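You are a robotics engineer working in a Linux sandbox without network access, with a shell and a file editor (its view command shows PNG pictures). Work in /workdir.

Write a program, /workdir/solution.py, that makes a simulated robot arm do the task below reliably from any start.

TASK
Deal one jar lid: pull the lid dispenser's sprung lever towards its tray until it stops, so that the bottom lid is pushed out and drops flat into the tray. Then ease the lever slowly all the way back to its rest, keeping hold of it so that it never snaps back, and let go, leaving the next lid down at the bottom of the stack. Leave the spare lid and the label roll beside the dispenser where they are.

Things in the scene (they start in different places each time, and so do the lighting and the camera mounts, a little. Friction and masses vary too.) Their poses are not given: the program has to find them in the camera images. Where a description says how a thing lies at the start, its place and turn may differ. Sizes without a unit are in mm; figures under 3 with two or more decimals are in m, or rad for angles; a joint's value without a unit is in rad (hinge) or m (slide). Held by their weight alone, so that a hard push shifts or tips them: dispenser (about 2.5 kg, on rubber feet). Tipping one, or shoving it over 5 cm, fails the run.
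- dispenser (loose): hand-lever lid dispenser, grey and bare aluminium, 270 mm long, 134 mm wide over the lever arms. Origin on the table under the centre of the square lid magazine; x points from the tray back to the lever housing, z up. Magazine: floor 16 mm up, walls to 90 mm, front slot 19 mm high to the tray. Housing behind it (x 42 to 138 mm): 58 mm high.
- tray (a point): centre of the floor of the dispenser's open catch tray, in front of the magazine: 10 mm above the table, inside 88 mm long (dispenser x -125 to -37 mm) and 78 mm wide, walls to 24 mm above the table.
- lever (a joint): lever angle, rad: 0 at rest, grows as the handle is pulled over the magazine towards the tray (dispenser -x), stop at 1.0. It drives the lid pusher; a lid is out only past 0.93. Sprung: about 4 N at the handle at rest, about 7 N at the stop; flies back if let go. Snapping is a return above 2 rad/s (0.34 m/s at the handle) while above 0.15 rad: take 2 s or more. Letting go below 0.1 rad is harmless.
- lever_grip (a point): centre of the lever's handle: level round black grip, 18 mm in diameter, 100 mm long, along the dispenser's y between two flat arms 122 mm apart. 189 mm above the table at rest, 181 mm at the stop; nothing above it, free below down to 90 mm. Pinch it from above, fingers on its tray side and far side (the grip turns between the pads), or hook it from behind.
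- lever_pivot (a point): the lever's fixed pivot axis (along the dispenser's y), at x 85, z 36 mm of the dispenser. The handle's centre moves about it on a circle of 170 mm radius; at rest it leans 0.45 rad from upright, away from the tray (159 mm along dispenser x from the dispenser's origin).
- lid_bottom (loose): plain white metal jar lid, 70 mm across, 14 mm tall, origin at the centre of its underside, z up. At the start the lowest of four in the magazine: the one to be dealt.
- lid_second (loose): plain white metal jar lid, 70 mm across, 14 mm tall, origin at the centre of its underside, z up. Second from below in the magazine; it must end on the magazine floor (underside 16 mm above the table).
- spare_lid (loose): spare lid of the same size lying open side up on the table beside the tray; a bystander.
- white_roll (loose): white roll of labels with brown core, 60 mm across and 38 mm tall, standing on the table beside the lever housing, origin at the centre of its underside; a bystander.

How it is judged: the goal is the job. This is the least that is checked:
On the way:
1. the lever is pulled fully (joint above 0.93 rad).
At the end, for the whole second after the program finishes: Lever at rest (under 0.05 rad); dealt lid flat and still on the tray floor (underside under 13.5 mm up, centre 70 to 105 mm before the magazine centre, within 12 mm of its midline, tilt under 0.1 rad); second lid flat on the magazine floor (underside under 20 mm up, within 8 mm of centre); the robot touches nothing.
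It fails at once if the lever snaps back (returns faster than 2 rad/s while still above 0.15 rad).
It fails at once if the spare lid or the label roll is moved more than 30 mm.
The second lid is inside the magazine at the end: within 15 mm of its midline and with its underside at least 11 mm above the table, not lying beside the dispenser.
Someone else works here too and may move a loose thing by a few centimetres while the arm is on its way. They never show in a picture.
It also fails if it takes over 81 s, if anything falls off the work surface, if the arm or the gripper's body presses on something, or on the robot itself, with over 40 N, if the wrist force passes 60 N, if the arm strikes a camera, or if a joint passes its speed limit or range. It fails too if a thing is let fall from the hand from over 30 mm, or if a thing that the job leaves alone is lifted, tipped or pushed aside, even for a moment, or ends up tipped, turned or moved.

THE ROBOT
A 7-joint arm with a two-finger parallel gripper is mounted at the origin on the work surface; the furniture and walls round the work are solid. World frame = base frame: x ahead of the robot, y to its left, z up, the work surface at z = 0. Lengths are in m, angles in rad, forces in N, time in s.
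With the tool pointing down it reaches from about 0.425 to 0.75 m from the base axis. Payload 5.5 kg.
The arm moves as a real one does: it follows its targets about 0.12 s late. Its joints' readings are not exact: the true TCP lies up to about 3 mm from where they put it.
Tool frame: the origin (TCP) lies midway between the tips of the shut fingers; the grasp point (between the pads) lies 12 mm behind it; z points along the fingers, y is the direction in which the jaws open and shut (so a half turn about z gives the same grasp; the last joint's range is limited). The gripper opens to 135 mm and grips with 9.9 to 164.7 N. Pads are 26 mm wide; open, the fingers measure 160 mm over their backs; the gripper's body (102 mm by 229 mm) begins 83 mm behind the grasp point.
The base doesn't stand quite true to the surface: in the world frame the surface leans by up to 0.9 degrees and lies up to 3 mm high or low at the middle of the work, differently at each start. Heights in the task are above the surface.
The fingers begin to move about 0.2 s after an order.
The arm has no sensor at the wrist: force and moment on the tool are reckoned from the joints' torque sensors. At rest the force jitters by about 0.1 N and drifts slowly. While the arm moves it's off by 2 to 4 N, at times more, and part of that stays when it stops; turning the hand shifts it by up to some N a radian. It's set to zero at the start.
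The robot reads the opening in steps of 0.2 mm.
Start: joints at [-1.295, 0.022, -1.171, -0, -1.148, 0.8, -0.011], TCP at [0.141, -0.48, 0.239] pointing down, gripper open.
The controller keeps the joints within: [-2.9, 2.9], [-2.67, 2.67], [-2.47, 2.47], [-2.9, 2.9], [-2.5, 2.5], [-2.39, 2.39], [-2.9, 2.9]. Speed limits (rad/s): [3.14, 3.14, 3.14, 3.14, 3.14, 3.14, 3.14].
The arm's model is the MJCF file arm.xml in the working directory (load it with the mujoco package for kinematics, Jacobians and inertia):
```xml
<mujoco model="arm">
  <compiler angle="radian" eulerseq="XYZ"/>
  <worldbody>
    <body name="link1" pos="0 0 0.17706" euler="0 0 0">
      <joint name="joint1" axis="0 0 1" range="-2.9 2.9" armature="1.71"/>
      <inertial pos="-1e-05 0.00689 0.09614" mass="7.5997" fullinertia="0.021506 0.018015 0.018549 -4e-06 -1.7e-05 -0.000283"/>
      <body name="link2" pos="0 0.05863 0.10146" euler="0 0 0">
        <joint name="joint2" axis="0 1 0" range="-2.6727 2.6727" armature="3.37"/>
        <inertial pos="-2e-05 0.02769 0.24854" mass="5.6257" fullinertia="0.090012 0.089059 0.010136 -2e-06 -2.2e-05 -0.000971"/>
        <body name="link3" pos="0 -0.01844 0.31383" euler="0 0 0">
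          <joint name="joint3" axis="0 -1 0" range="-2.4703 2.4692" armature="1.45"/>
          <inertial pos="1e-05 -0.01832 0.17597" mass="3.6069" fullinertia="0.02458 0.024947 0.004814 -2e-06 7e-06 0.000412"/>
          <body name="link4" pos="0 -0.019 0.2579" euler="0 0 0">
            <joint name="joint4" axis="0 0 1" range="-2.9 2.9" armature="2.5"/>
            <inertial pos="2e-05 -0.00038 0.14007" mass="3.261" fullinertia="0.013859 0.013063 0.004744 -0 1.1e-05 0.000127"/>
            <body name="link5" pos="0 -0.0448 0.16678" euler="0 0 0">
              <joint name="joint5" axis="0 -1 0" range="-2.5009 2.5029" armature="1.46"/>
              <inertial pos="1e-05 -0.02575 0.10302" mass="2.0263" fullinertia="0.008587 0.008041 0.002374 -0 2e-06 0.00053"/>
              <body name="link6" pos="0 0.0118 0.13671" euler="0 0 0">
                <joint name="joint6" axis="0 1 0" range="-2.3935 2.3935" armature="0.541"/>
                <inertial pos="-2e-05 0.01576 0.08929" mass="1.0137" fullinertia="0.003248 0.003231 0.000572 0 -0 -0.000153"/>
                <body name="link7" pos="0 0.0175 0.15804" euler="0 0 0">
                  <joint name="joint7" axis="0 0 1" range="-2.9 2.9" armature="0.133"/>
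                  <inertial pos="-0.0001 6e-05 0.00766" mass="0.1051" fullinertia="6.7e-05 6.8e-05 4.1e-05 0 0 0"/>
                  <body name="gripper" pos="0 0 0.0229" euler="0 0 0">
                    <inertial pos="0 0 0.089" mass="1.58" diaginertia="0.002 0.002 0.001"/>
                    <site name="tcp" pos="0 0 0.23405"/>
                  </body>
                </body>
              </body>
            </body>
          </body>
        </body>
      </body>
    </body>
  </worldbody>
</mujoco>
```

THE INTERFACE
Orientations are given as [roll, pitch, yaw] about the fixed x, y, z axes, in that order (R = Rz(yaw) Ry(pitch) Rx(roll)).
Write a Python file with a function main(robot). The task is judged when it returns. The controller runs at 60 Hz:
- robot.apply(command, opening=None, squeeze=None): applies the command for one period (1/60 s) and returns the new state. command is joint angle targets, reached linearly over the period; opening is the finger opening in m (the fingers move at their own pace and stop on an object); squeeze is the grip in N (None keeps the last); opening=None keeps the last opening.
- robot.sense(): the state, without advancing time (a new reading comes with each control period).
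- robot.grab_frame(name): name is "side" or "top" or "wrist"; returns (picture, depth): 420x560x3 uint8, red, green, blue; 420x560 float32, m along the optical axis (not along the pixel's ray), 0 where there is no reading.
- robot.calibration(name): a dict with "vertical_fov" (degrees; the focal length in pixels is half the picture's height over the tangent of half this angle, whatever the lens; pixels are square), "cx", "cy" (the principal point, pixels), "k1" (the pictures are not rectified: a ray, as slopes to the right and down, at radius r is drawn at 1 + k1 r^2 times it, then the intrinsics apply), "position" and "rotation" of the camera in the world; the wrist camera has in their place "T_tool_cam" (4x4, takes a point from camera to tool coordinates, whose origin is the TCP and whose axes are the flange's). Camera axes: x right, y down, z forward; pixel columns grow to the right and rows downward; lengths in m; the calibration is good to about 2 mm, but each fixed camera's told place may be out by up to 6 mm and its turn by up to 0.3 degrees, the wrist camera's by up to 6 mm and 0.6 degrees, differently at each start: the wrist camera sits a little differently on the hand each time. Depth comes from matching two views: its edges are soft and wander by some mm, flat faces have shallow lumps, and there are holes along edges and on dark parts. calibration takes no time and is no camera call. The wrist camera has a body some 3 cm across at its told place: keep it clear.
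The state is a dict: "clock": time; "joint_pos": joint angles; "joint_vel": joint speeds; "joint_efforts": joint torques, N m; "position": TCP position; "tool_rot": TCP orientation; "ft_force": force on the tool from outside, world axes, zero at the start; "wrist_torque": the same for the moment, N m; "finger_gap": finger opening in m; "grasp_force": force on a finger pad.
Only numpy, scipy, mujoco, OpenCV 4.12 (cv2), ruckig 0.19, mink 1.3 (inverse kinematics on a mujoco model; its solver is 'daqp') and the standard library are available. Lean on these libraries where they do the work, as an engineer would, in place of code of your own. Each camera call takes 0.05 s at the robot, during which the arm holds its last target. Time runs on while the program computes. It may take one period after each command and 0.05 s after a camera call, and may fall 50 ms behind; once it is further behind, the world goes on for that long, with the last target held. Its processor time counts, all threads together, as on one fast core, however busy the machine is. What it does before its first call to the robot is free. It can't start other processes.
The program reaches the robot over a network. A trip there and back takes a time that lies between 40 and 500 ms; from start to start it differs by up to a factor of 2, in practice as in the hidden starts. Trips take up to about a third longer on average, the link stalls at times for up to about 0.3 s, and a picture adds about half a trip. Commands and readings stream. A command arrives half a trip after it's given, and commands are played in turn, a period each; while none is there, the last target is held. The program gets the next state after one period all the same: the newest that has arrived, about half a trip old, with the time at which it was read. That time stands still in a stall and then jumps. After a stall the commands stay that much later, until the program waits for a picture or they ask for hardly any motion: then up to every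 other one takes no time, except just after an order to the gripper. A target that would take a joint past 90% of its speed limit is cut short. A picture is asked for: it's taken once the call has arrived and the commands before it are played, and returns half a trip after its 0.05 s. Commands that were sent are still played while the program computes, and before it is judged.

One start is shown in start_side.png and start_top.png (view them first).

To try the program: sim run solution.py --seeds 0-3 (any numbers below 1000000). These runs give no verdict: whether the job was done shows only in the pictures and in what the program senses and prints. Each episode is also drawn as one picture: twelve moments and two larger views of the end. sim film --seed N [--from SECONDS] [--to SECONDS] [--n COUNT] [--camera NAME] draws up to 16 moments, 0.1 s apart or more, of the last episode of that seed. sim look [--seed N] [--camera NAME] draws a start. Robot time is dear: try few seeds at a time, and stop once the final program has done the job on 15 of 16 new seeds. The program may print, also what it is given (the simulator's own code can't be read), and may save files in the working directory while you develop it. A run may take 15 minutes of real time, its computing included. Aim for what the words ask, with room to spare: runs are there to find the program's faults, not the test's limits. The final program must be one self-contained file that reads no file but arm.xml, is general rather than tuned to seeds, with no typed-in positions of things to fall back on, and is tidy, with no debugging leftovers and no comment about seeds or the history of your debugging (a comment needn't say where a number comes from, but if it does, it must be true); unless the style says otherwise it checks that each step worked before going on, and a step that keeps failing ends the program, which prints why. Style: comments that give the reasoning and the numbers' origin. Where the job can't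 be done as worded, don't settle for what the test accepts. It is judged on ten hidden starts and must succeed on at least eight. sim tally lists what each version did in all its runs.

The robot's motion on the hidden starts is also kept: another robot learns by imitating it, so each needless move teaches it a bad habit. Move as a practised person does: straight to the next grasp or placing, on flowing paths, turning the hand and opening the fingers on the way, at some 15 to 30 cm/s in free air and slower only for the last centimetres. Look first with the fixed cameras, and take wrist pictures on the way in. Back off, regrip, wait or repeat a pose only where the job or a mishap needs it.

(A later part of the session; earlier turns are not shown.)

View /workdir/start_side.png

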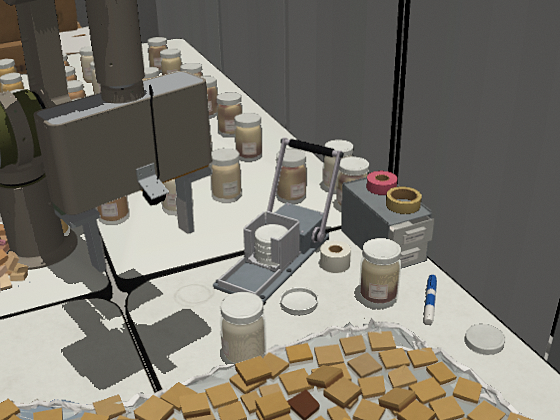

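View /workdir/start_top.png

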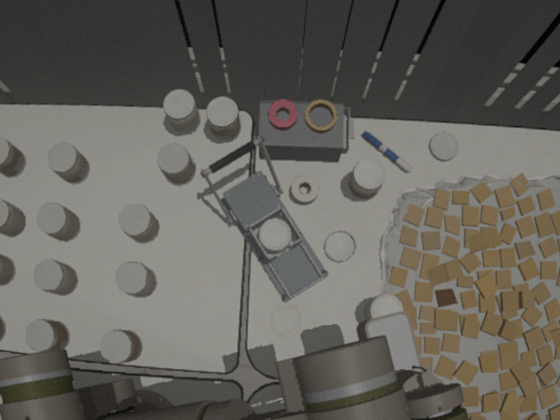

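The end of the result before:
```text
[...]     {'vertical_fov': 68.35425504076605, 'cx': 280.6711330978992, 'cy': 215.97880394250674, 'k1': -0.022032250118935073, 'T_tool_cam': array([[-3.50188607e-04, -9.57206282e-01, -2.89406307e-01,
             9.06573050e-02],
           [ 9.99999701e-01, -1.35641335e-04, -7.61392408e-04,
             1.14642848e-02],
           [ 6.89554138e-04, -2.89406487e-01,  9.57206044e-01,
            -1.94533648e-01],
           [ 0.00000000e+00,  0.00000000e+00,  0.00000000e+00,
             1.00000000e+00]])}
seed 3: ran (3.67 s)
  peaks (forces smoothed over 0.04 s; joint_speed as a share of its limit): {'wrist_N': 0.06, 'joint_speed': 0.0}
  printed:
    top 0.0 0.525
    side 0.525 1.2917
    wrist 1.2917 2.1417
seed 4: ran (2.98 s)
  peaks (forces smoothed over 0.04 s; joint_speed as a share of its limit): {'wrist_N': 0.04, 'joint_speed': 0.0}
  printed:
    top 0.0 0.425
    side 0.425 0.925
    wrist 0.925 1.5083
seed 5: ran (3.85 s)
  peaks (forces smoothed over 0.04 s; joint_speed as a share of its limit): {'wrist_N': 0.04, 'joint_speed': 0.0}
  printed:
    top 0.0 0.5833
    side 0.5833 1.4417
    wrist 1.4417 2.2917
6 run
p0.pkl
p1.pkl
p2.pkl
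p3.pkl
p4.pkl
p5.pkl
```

```bash
cd /workdir; cat > viz.py <<'E'
import pickle,cv2,numpy as np,sys
def dv(d,lo,hi):
    im=cv2.applyColorMap(np.clip((d-lo)/(hi-lo)*255,0,255).astype(np.uint8),cv2.COLORMAP_TURBO); im[d==0]=0; return im
if __name__=='__main__':
  rows=[]
  for i in (0,1):
    d=pickle.load(open(f'data/p{i}.pkl','rb'))
    rows.append(np.hstack([d[c][0][...,::-1] for c in ('top','side','wrist')]))
    rows.append(np.hstack([dv(d['top'][1],1.15,1.55),dv(d['side'][1],0.9,1.8),dv(d['wrist'][1],0.1,0.6)]))
  cv2.imwrite('pics/a.png',np.vstack(rows))
  ims=[];ds=[]
  for i in range(6):
    d=pickle.load(open(f'data/p{i}.pkl','rb'))
    ims.append(cv2.resize(d['top'][0][80:330,150:420,::-1],None,fx=2,fy=2));ds.append(cv2.resize(dv(d['top'][1],1.2,1.55)[80:330,150:420],None,fx=2,fy=2,interpolation=0))
  cv2.imwrite('pics/b.png',np.vstack([np.hstack(ims[:3]),np.hstack(ds[:3]),np.hstack(ims[3:]),np.hstack(ds[3:])]))
E
python viz.py
```

View /workdir/pics/a.png

View /workdir/pics/b.png

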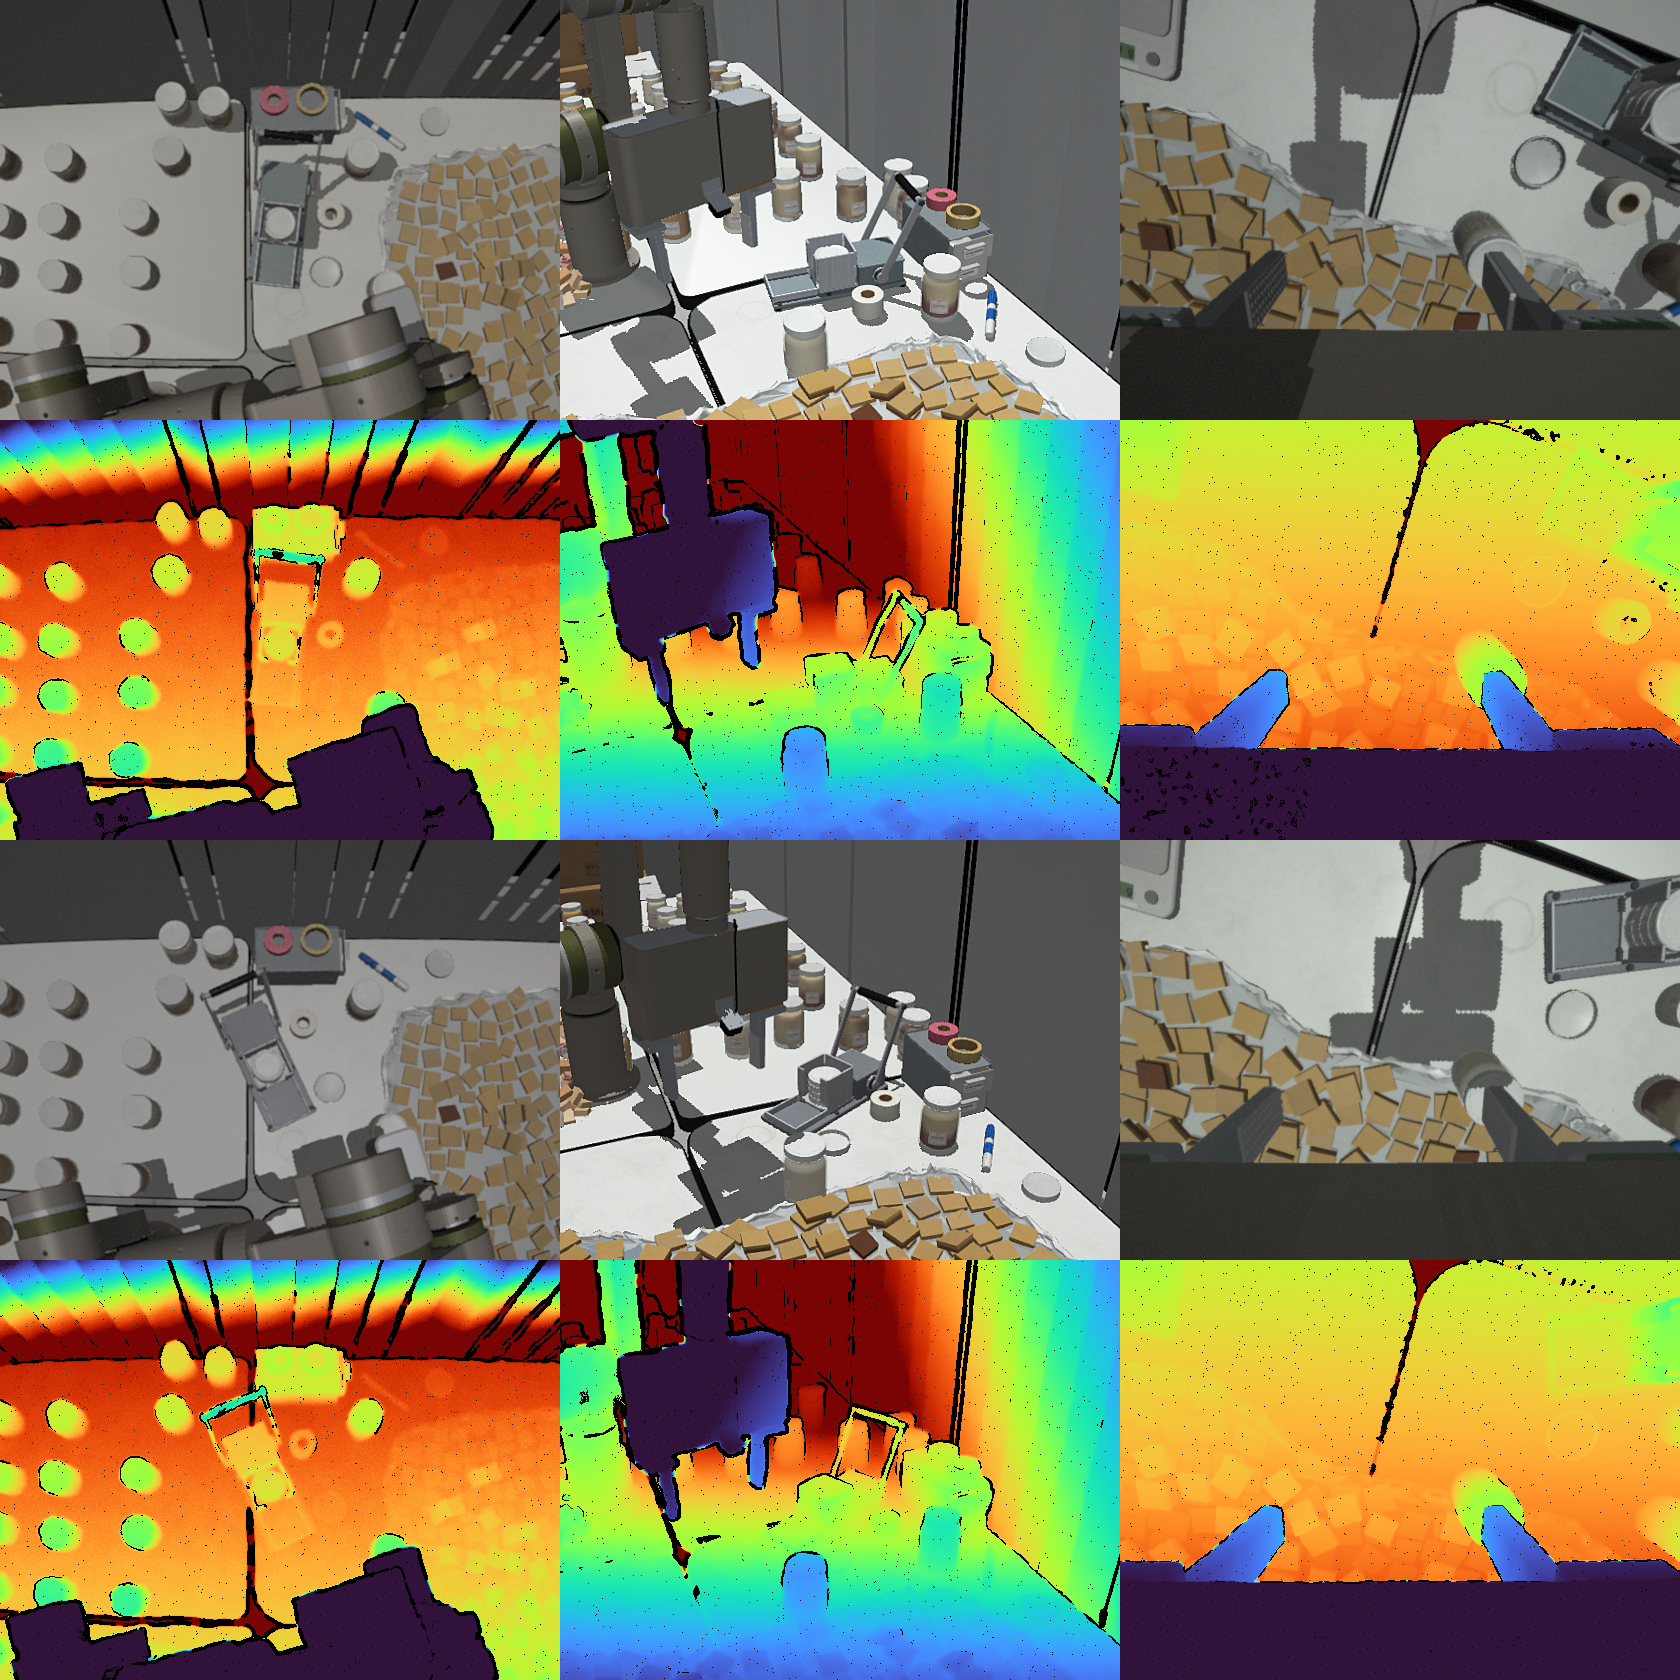

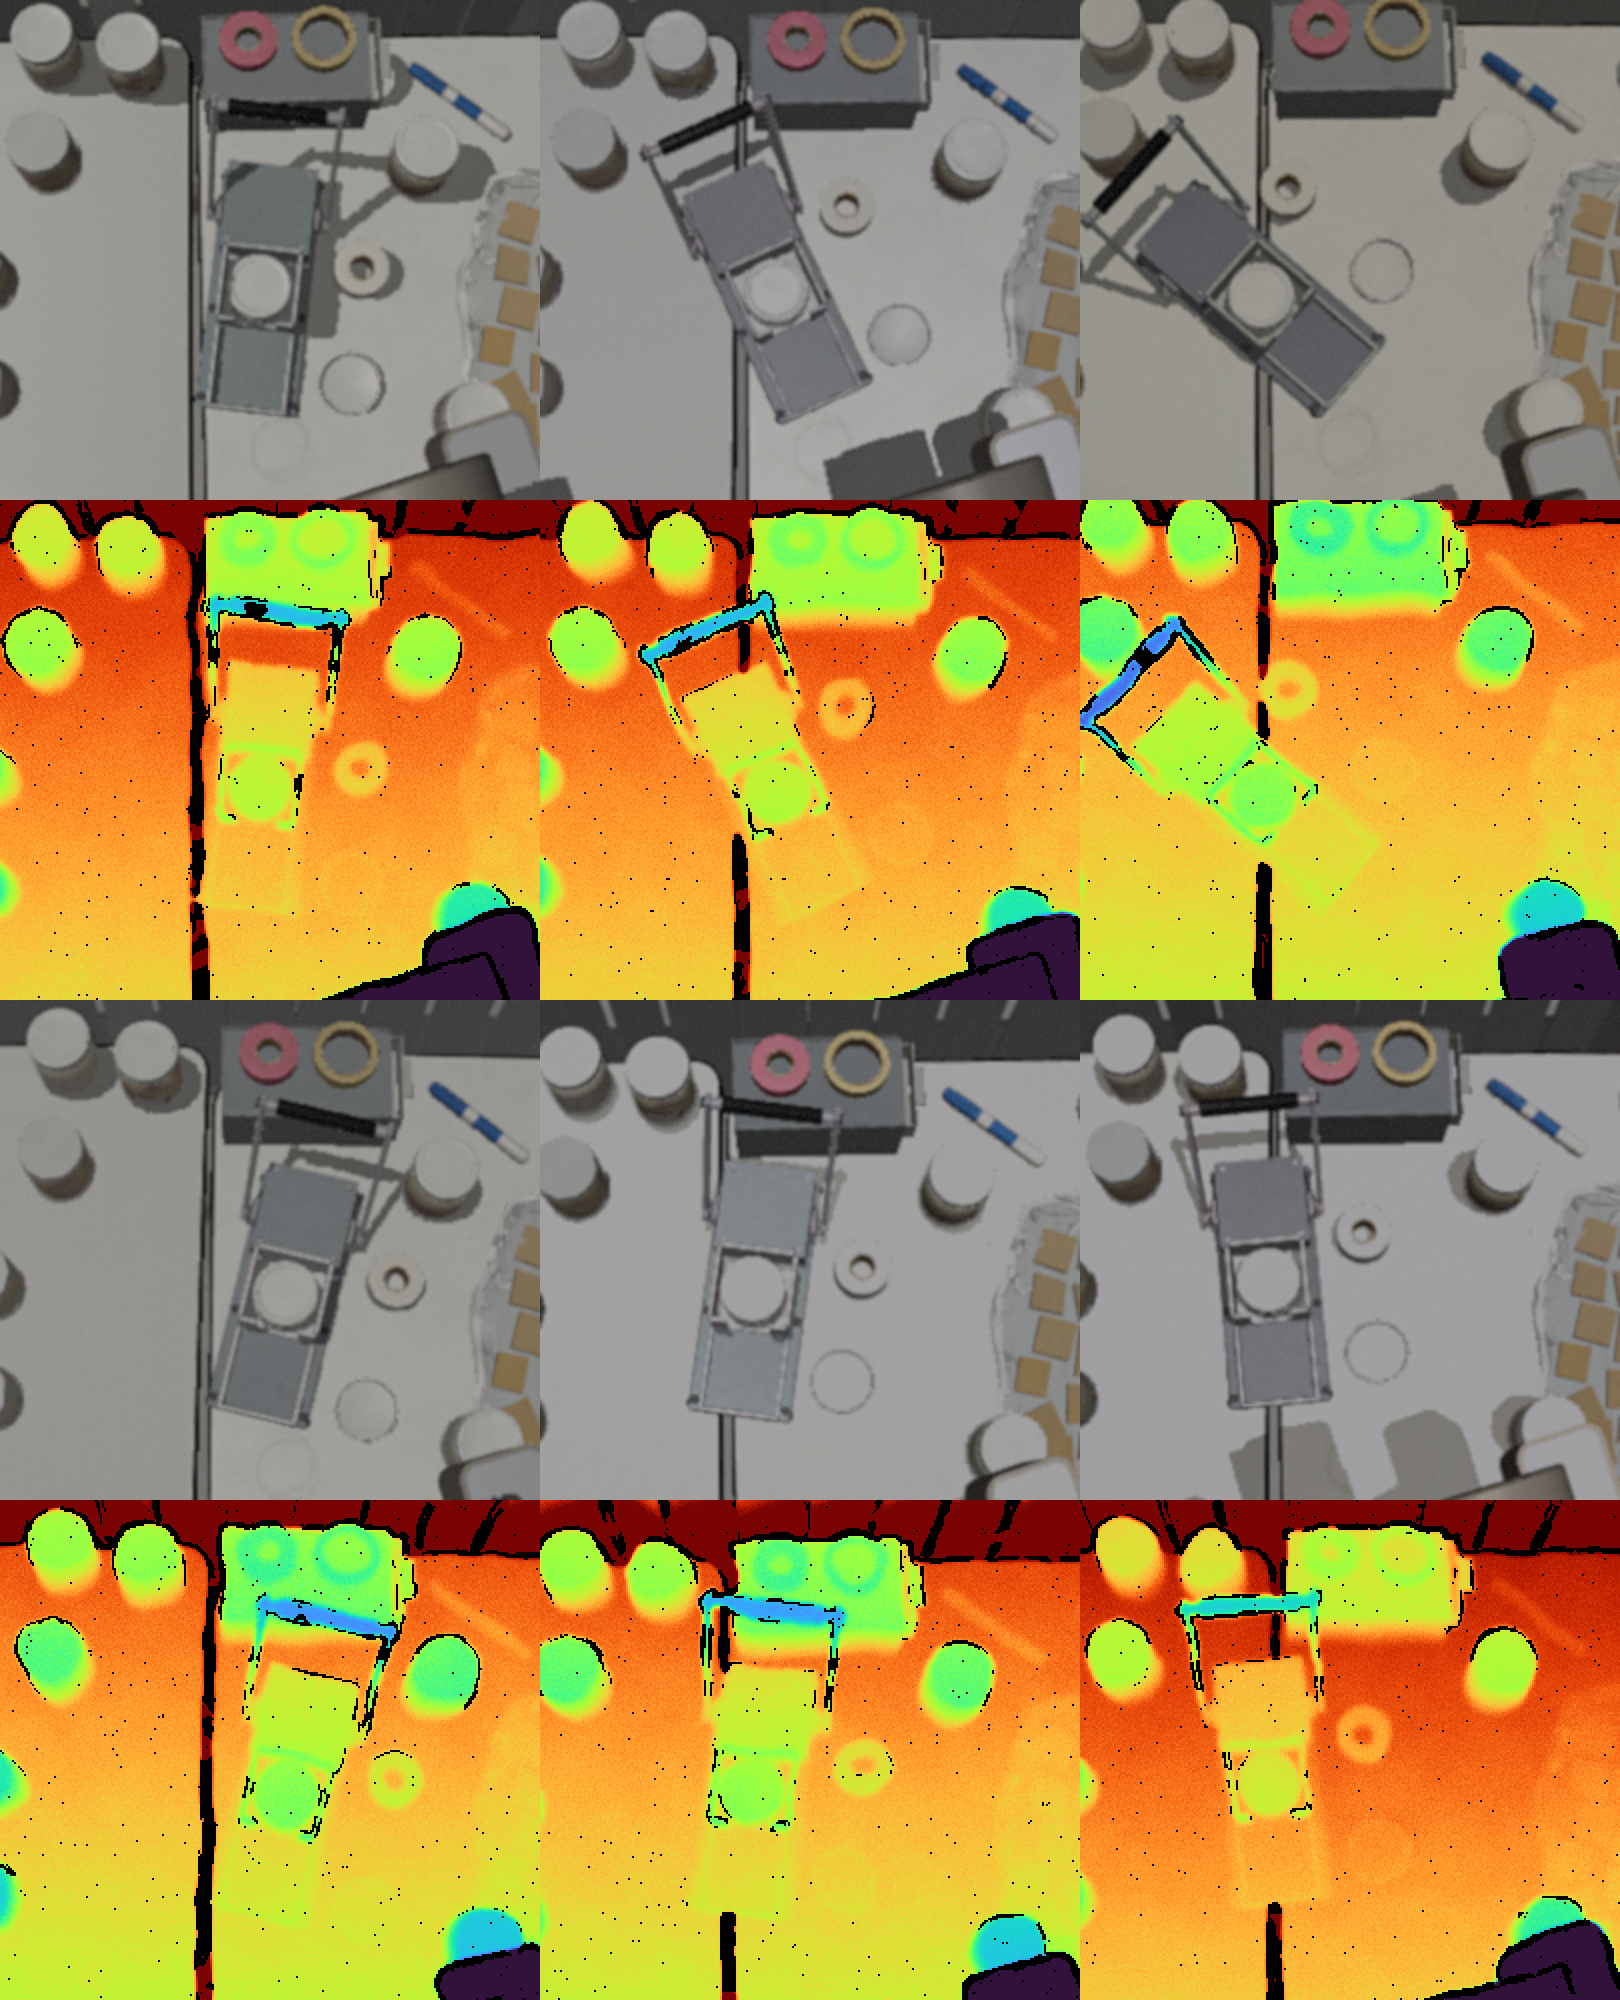

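```bash
cd /workdir; cat > geo.py <<'E'
import pickle,cv2,numpy as np
from scipy.spatial.transform import Rotation as Rot
from viz import dv
def rays(cal):
    f=210/np.tan(np.radians(cal['vertical_fov'])/2)
    u,v=np.meshgrid(np.arange(560),np.arange(420))
    xd=(u-cal['cx'])/f; yd=(v-cal['cy'])/f
    x,y=xd.copy(),yd.copy()
    for _ in range(12):
        s=1+cal['k1']*(x*x+y*y); x=xd/s;y=yd/s
    return np.dstack([x,y,np.ones_like(x)])
def cloud(d,c):
    cal=d['cal_'+c]; P=rays(cal)*d[c][1][...,None]
    if c=='wrist':
        R=Rot.from_euler('xyz',d['s']['tool_rot']).as_matrix(); T=cal['T_tool_cam']
        P=(P@T[:3,:3].T+T[:3,3])@R.T+d['s']['position']
    else:
        P=P@Rot.from_euler('xyz',cal['rotation']).as_matrix().T+cal['position']
    m=d[c][1]>0
    return P[m],d[c][0][m]
def ortho(P,C,x0=0.2,x1=0.9,y0=-0.7,y1=0.1,r=0.002):
    W=int((y1-y0)/r);H=int((x1-x0)/r)
    i=((x1-P[:,0])/r).astype(int);j=((y1-P[:,1])/r).astype(int)
    m=(i>=0)&(i<H)&(j>=0)&(j<W); o=np.argsort(P[m,2]);
    Z=np.zeros((H,W));I=np.zeros((H,W,3),np.uint8)
    Z[i[m][o],j[m][o]]=P[m,2][o]+0.02; I[i[m][o],j[m][o]]=C[m][o]
    return Z,I
if __name__=='__main__':
  rows=[]
  for k in (0,2,3):
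    d=pickle.load(open(f'data/p{k}.pkl','rb')); row=[]
    for c in('top','side'):
        P,C=cloud(d,c); Z,I=ortho(P,C); row+=[dv(Z,0,0.26),I[...,::-1]]
    rows.append(np.hstack(row))
    P,C=cloud(d,'top')
    m=(P[:,2]>0.17)&(P[:,2]<0.22)&(P[:,0]>0.45)&(P[:,0]<0.78)
    print(P[m].mean(0),m.sum())
    P,C=cloud(d,'side')
    m=(P[:,2]>0.17)&(P[:,2]<0.22)&(P[:,0]>0.45)&(P[:,0]<0.78)&(abs(P[:,1]+.3)<.3)
    print(P[m].mean(0),m.sum())
    for zz in (0.1,0.2,0.3,0.4,.5):
      m=(abs(P[:,2]-zz)<0.02)&(P[:,0]>0.72)&(abs(P[:,1]+.3)<.3)
      if m.any(): print(zz,np.percentile(P[m,0],[5,50,95]))
  cv2.imwrite('pics/a.png',np.vstack(rows))
E
python geo.py
```

View /workdir/pics/a.png

```text
[ 0.58070706 -0.30867397  0.1950091 ] 412
[ 0.57472663 -0.31498342  0.18980293] 358
0.1 [0.80579126 0.81602907 0.82819029]
0.2 [0.80688797 0.81563262 0.82937306]
0.3 [0.80692172 0.81576696 0.82636975]
0.4 [0.80667365 0.81583486 0.82769254]
0.5 [0.80552942 0.81476949 0.82375106]
[ 0.50759815 -0.08486531  0.18900762] 348
[ 0.51772332 -0.09704925  0.18375161] 275
0.1 [0.80699543 0.81761524 0.83073209]
0.2 [0.81095964 0.81970255 0.8307757 ]
0.3 [0.81240528 0.82168177 0.83232122]
0.4 [0.8139413  0.82409106 0.83616213]
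0.5 [0.81550635 0.82446142 0.83253049]
[ 0.59093006 -0.33540911  0.19629462] 506
[ 0.58308154 -0.33985361  0.18586001] 292
0.1 [0.80597316 0.81610633 0.82748546]
0.2 [0.80752324 0.81572215 0.82737336]
0.3 [0.80684606 0.8165613  0.82642908]
0.4 [0.80794749 0.81725735 0.8274754 ]
0.5 [0.80894627 0.81741806 0.82611389]
```

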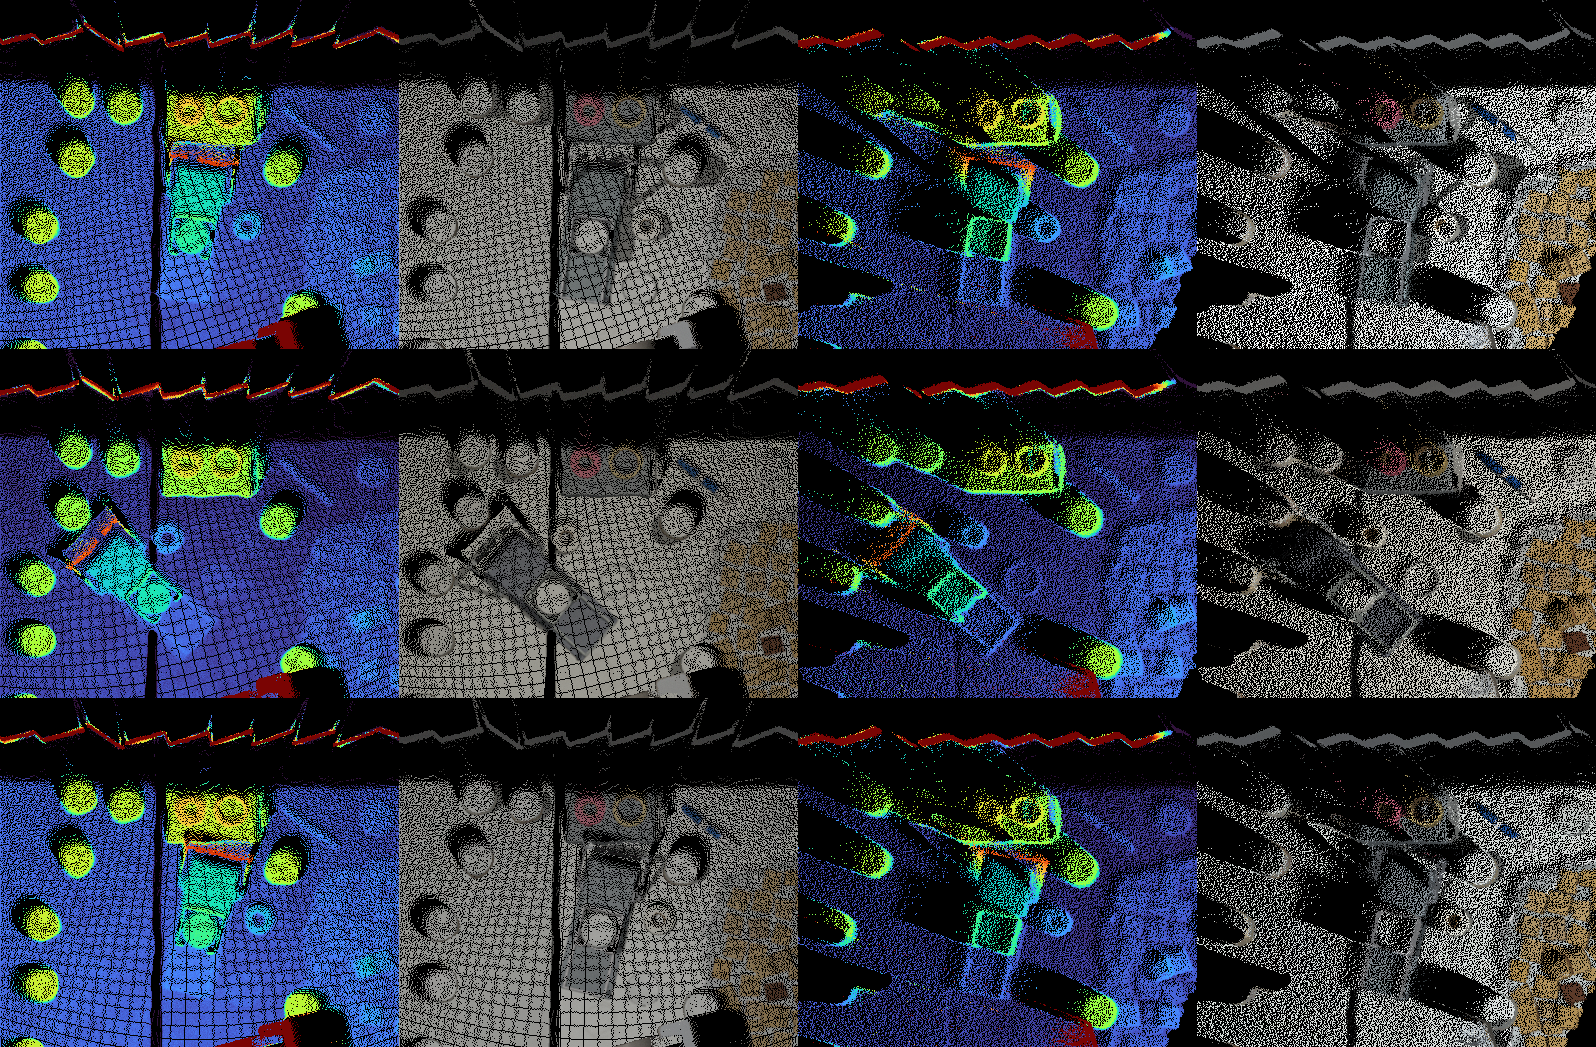

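```bash
cd /workdir; cat > probe2.py <<'E'
import pickle, os, numpy as np, cv2, mujoco, mink
from scipy.spatial.transform import Rotation as Rot
def rays(cal):
    f=210/np.tan(np.radians(cal['vertical_fov'])/2)
    u,v=np.meshgrid(np.arange(560),np.arange(420))
    xd=(u-cal['cx'])/f; yd=(v-cal['cy'])/f
    x,y=xd.copy(),yd.copy()
    for _ in range(8):
        s=1+cal['k1']*(x*x+y*y); x=xd/s;y=yd/s
    return np.dstack([x,y,np.ones_like(x)])
def main(robot):
    m=mujoco.MjModel.from_xml_path('arm.xml'); cfg=mink.Configuration(m)
    ft=mink.FrameTask('tcp','site',1.0,0.5); 
    s=robot.sense(); cfg.update(s['joint_pos'])
    D={'s0':s}
    cal=robot.calibration('top'); im,dp=robot.grab_frame('top'); D['top']=(im,dp); D['cal_top']=cal; D['cal_wrist']=robot.calibration('wrist')
    P=((rays(cal)*dp[...,None])@Rot.from_euler('xyz',cal['rotation']).as_matrix().T+cal['position'])[dp>0]
    H=P[(P[:,2]>0.175)&(P[:,2]<0.215)&(P[:,0]>0.42)&(P[:,0]<0.75)]
    c=np.median(H,0); H=H[np.linalg.norm(H-c,axis=1)<0.08]; c=H.mean(0)
    a=np.linalg.svd(H[:,:2]-c[:2],full_matrices=False)[2][0]; ex=np.array([a[1],-a[0]]); ex*=np.sign(ex[0]); yaw=np.arctan2(ex[1],ex[0])
    print(c,yaw)
    log=[]
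    st={'p':s['position'].copy(),'y':s['tool_rot'][2]}
    def go(p,y,T,op):
        n=int(T*60); p0,y0=st['p'],st['y']
        for i in range(1,n+1):
            u=i/n; u=u**3*(10-15*u+6*u*u)
            pp=p0+(p-p0)*u; yy=y0+(y-y0)*u
            ft.set_target(mink.SE3.from_rotation_and_translation(mink.SO3.from_rpy_radians(np.pi,0,yy),pp))
            for _ in range(2): cfg.integrate_inplace(mink.solve_ik(cfg,[ft],1.0,'daqp',1e-6),1.0)
            r=robot.apply(cfg.q.copy(),op); log.append((pp,cfg.q.copy(),r))
        st['p'],st['y']=p,y
    go(np.array([c[0],c[1],0.245]),yaw+np.pi/2,2.8,0.09)
    D['w1']=robot.grab_frame('wrist'); D['s1']=robot.sense()
    D['w1b']=robot.grab_frame('wrist'); D['s1b']=robot.sense()
    D['top2']=robot.grab_frame('side'); D['cal_side']=robot.calibration('side')
    D['log']=log
    pickle.dump(D,open('data/h_%d_%d.pkl'%(c[0]*1e4,-c[1]*1e4),'wb'))
    print(D['s1']['position']-st['p'],D['s1b']['position']-st['p'],D['s1']['clock'],cfg.q.round(2),D['s1']['ft_force'])
E
sim run probe2.py --seeds 0-5; ls data pics
```

```text
seed 0: ran (6.42 s)
  peaks (forces smoothed over 0.04 s; joint_speed as a share of its limit): {'wrist_N': 1.71, 'joint_speed': 0.28}
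  printed:
    [ 0.5905164  -0.33573805  0.19758646] -0.21555031724261922
    [-7.99239143e-05 -6.28871460e-05  5.78759564e-05] [ 2.27821776e-05  2.25975122e-05 -6.45731321e-06] 3.8083 [-0.53  0.56 -0.59  0.   -0.84  1.14  1.26] [-0.17524754 -0.43136705 -1.01333003]
seed 1: ran (6.96 s)
  peaks (forces smoothed over 0.04 s; joint_speed as a share of its limit): {'wrist_N': 0.78, 'joint_speed': 0.26}
  printed:
    [ 0.5075672  -0.08508469  0.18974401] 0.8260188957151118
    [-3.69040147e-05 -4.06306665e-05 -1.34285622e-05] [-7.23231058e-08  3.77466226e-05 -1.27540026e-05] 4.05 [-0.18  0.07 -1.12  0.   -1.13  0.83  0.57] [ 1.95734494  4.55380315 -1.97286269]
seed 2: ran (6.22 s)
  peaks (forces smoothed over 0.04 s; joint_speed as a share of its limit): {'wrist_N': 0.87, 'joint_speed': 0.28}
  printed:
    [ 0.58047409 -0.30846954  0.19599239] -0.1709959688067577
    [-8.73137596e-05 -4.96840664e-05  8.43599182e-06] [2.45784823e-05 2.65494332e-05 5.31728135e-06] 3.6833 [-0.5   0.49 -0.68  0.   -0.89  1.08  1.24] [ 1.34999033 -2.93911407  1.19678726]
seed 3: ran (7.22 s)
  peaks (forces smoothed over 0.04 s; joint_speed as a share of its limit): {'wrist_N': 0.92, 'joint_speed': 0.22}
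  printed:
    [ 0.56301557 -0.19660962  0.19091888] 0.4108500147180276
    [-5.34906359e-05 -6.11469682e-05  5.59175310e-06] [ 1.61999577e-05  3.67127204e-05 -6.41632042e-06] 4.1333 [-0.35  0.3  -0.89  0.   -1.01  0.95  0.81] [-2.18598955 -0.44780996 -2.70472398]
seed 4: ran (6.57 s)
  peaks (forces smoothed over 0.04 s; joint_speed as a share of its limit): {'wrist_N': 1.46, 'joint_speed': 0.29}
  printed:
    [ 0.60425041 -0.27462673  0.1880656 ] -0.16565982777916924
    [-8.62136908e-05 -8.60573333e-05  1.50197085e-05] [ 1.28289982e-05  3.92439602e-05 -1.21430494e-05] 3.85 [-0.44  0.51 -0.66  0.   -0.88  1.1   1.3 ] [3.48982398 2.57351941 0.88405679]
seed 5: ran (7.51 s)
  peaks (forces smoothed over 0.04 s; joint_speed as a share of its limit): {'wrist_N': 0.83, 'joint_speed': 0.27}
  printed:
    [ 0.60028594 -0.20319472  0.18827287] 0.05124612738872423
    [-5.77477683e-05 -6.79387404e-05 -4.49570126e-09] [ 6.32116721e-06  3.75021432e-05 -4.79581136e-06] 4.2417 [-0.34  0.41 -0.76  0.   -0.94  1.03  1.18] [ 0.0499781  -2.87326872  0.33110516]
seed 0 drawn, picture: /workdir/pics/film_12_0.png
seed 1 drawn, picture: /workdir/pics/film_12_1.png
seed 2 drawn, picture: /workdir/pics/film_12_2.png
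seed 3 drawn, picture: /workdir/pics/film_12_3.png
seed 4 drawn, picture: /workdir/pics/film_12_4.png
seed 5 drawn, picture: /workdir/pics/film_12_5.png
6 run
data:
h_5075_850.pkl
h_5630_1966.pkl
h_5804_3084.pkl
h_5905_3357.pkl
h_6002_2031.pkl
h_6042_2746.pkl
p0.pkl
p1.pkl
p2.pkl
p3.pkl
p4.pkl
p5.pkl

pics:
a.png
b.png
film_12_0.png
film_12_1.png
film_12_2.png
film_12_3.png
film_12_4.png
film_12_5.png
look_1.png
look_2.png
look_3.png
```

```bash
cd /workdir; python - <<'E'
import pickle,glob,cv2,numpy as np
from viz import dv
a=[];b=[]
for f in sorted(glob.glob('data/h_*')):
    d=pickle.load(open(f,'rb')); a.append(d['w1'][0][...,::-1]); b.append(dv(d['w1'][1],0.15,0.5))
    print(d['cal_wrist'])
cv2.imwrite('pics/a.png',np.vstack([np.hstack(a[:3]),np.hstack(b[:3]),np.hstack(a[3:]),np.hstack(b[3:])]))
E
```

View /workdir/pics/a.png

View /workdir/pics/film_12_0.png

```text
{'vertical_fov': 68.35425504076605, 'cx': 280.6711330978992, 'cy': 215.97880394250674, 'k1': -0.022032250118935073, 'T_tool_cam': array([[-3.50188607e-04, -9.57206282e-01, -2.89406307e-01,
         9.06613322e-02],
       [ 9.99999701e-01, -1.35641335e-04, -7.61392408e-04,
         1.14540430e-02],
       [ 6.89554138e-04, -2.89406487e-01,  9.57206044e-01,
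        -1.94525420e-01],
       [ 0.00000000e+00,  0.00000000e+00,  0.00000000e+00,
         1.00000000e+00]])}
{'vertical_fov': 68.35425504076605, 'cx': 280.6711330978992, 'cy': 215.97880394250674, 'k1': -0.022032250118935073, 'T_tool_cam': array([[-3.50188607e-04, -9.57206282e-01, -2.89406307e-01,
         9.06591613e-02],
       [ 9.99999701e-01, -1.35641335e-04, -7.61392408e-04,
         1.14555810e-02],
       [ 6.89554138e-04, -2.89406487e-01,  9.57206044e-01,
        -1.94523500e-01],
       [ 0.00000000e+00,  0.00000000e+00,  0.00000000e+00,
         1.00000000e+00]])}
{'vertical_fov': 68.35425504076605, 'cx': 280.6711330978992, 'cy': 215.97880394250674, 'k1': -0.022032250118935073, 'T_tool_cam': array([[-3.50188607e-04, -9.57206282e-01, -2.89406307e-01,
         9.06573050e-02],
       [ 9.99999701e-01, -1.35641335e-04, -7.61392408e-04,
         1.14642848e-02],
       [ 6.89554138e-04, -2.89406487e-01,  9.57206044e-01,
        -1.94533648e-01],
       [ 0.00000000e+00,  0.00000000e+00,  0.00000000e+00,
         1.00000000e+00]])}
{'vertical_fov': 68.35425504076605, 'cx': 280.6711330978992, 'cy': 215.97880394250674, 'k1': -0.022032250118935073, 'T_tool_cam': array([[-3.50188607e-04, -9.57206282e-01, -2.89406307e-01,
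         9.06614264e-02],
       [ 9.99999701e-01, -1.35641335e-04, -7.61392408e-04,
         1.14514449e-02],
       [ 6.89554138e-04, -2.89406487e-01,  9.57206044e-01,
        -1.94521378e-01],
       [ 0.00000000e+00,  0.00000000e+00,  0.00000000e+00,
         1.00000000e+00]])}
{'vertical_fov': 68.35425504076605, 'cx': 280.6711330978992, 'cy': 215.97880394250674, 'k1': -0.022032250118935073, 'T_tool_cam': array([[-3.50188607e-04, -9.57206282e-01, -2.89406307e-01,
         9.06569867e-02],
       [ 9.99999701e-01, -1.35641335e-04, -7.61392408e-04,
         1.14628836e-02],
       [ 6.89554138e-04, -2.89406487e-01,  9.57206044e-01,
        -1.94530799e-01],
       [ 0.00000000e+00,  0.00000000e+00,  0.00000000e+00,
         1.00000000e+00]])}
{'vertical_fov': 68.35425504076605, 'cx': 280.6711330978992, 'cy': 215.97880394250674, 'k1': -0.022032250118935073, 'T_tool_cam': array([[-3.50188607e-04, -9.57206282e-01, -2.89406307e-01,
         9.06631903e-02],
       [ 9.99999701e-01, -1.35641335e-04, -7.61392408e-04,
         1.14515789e-02],
       [ 6.89554138e-04, -2.89406487e-01,  9.57206044e-01,
        -1.94525185e-01],
       [ 0.00000000e+00,  0.00000000e+00,  0.00000000e+00,
         1.00000000e+00]])}
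```

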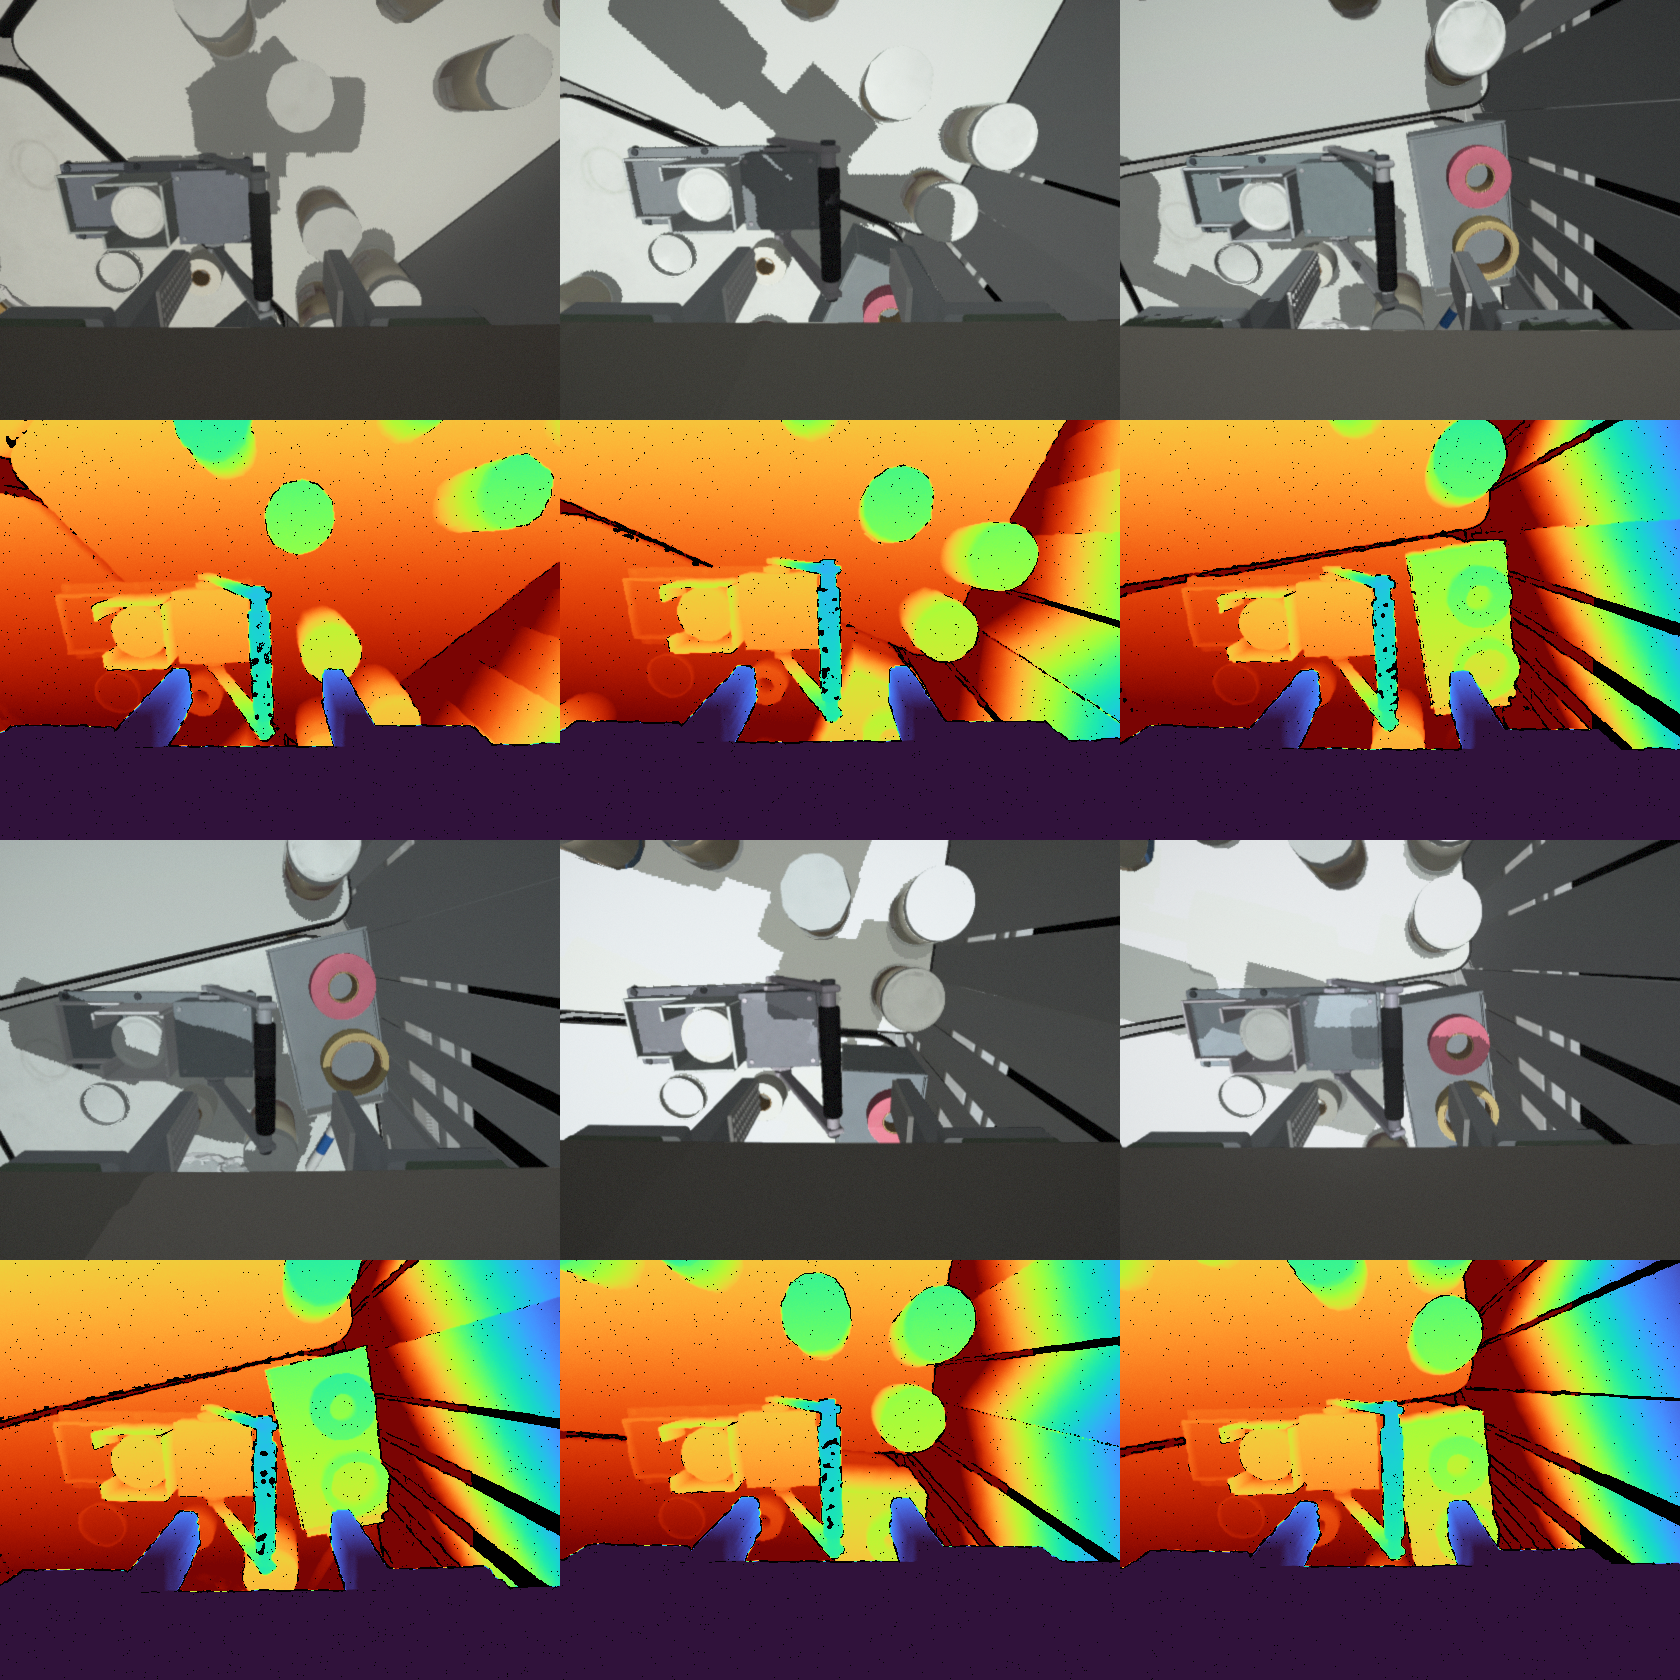

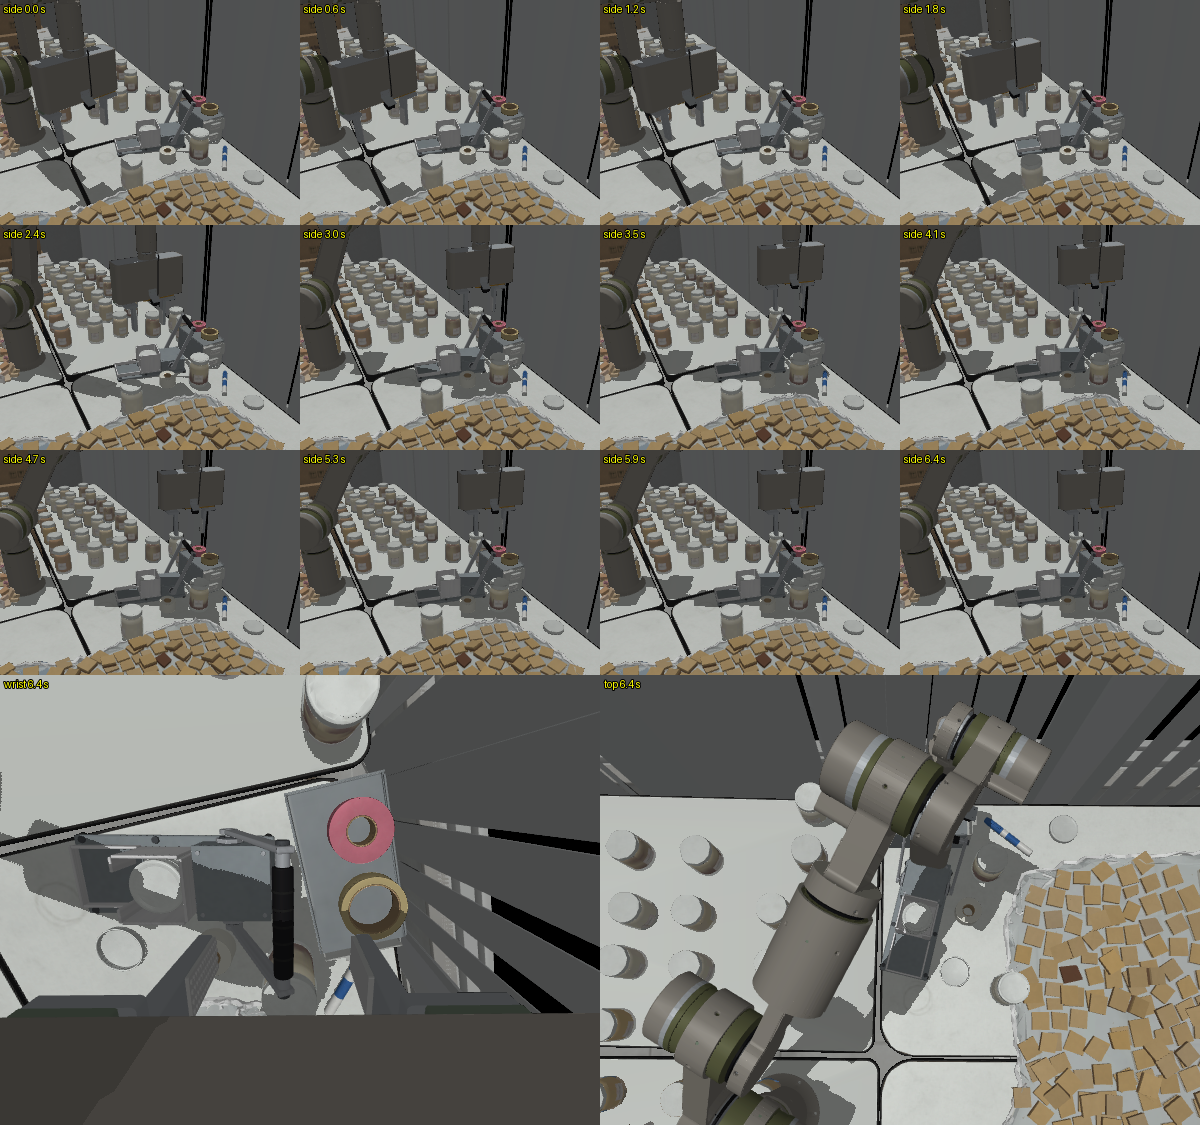

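```bash
cd /workdir; cat > an1.py <<'E'
import pickle,glob,cv2,numpy as np
from geo import rays,Rot
import matplotlib; matplotlib.use('Agg'); import matplotlib.pyplot as plt
fs=sorted(glob.glob('data/h_*'))
fig,ax=plt.subplots(6,3,figsize=(20,20))
for k,f in enumerate(fs):
    d=pickle.load(open(f,'rb')); cal=d['cal_wrist'];T=cal['T_tool_cam']
    im,dp=d['w1']; P=(rays(cal)*dp[...,None])@T[:3,:3].T+T[:3,3]; P=P[dp>0]*1e3
    m=(P[:,2]<90)&(P[:,2]>-60)&(abs(P[:,1])<80)&(abs(P[:,0])<90)
    Q=P[m]; ax[k,0].plot(Q[:,1],-Q[:,2],'.',ms=1); ax[k,1].scatter(Q[:,1],Q[:,0],c=Q[:,2],s=1); 
    m=(P[:,2]<260)&(P[:,2]>90)&(P[:,1]<20)&(P[:,1]>-300)&(abs(P[:,0])<70);Q=P[m]
    ax[k,2].scatter(Q[:,1],Q[:,0],c=Q[:,2],s=2,cmap='turbo')
    print(d['s1']['finger_gap'])
for a in ax.flat: a.set_aspect('equal'); a.grid()
plt.tight_layout();plt.savefig('pics/a.png',dpi=90)
E
python an1.py
```

```text
Traceback (most recent call last):
  File "/workdir/an1.py", line 3, in <module>
    import matplotlib; matplotlib.use('Agg'); import matplotlib.pyplot as plt
    ^^^^^^^^^^^^^^^^^
ModuleNotFoundError: No module named 'matplotlib'
```

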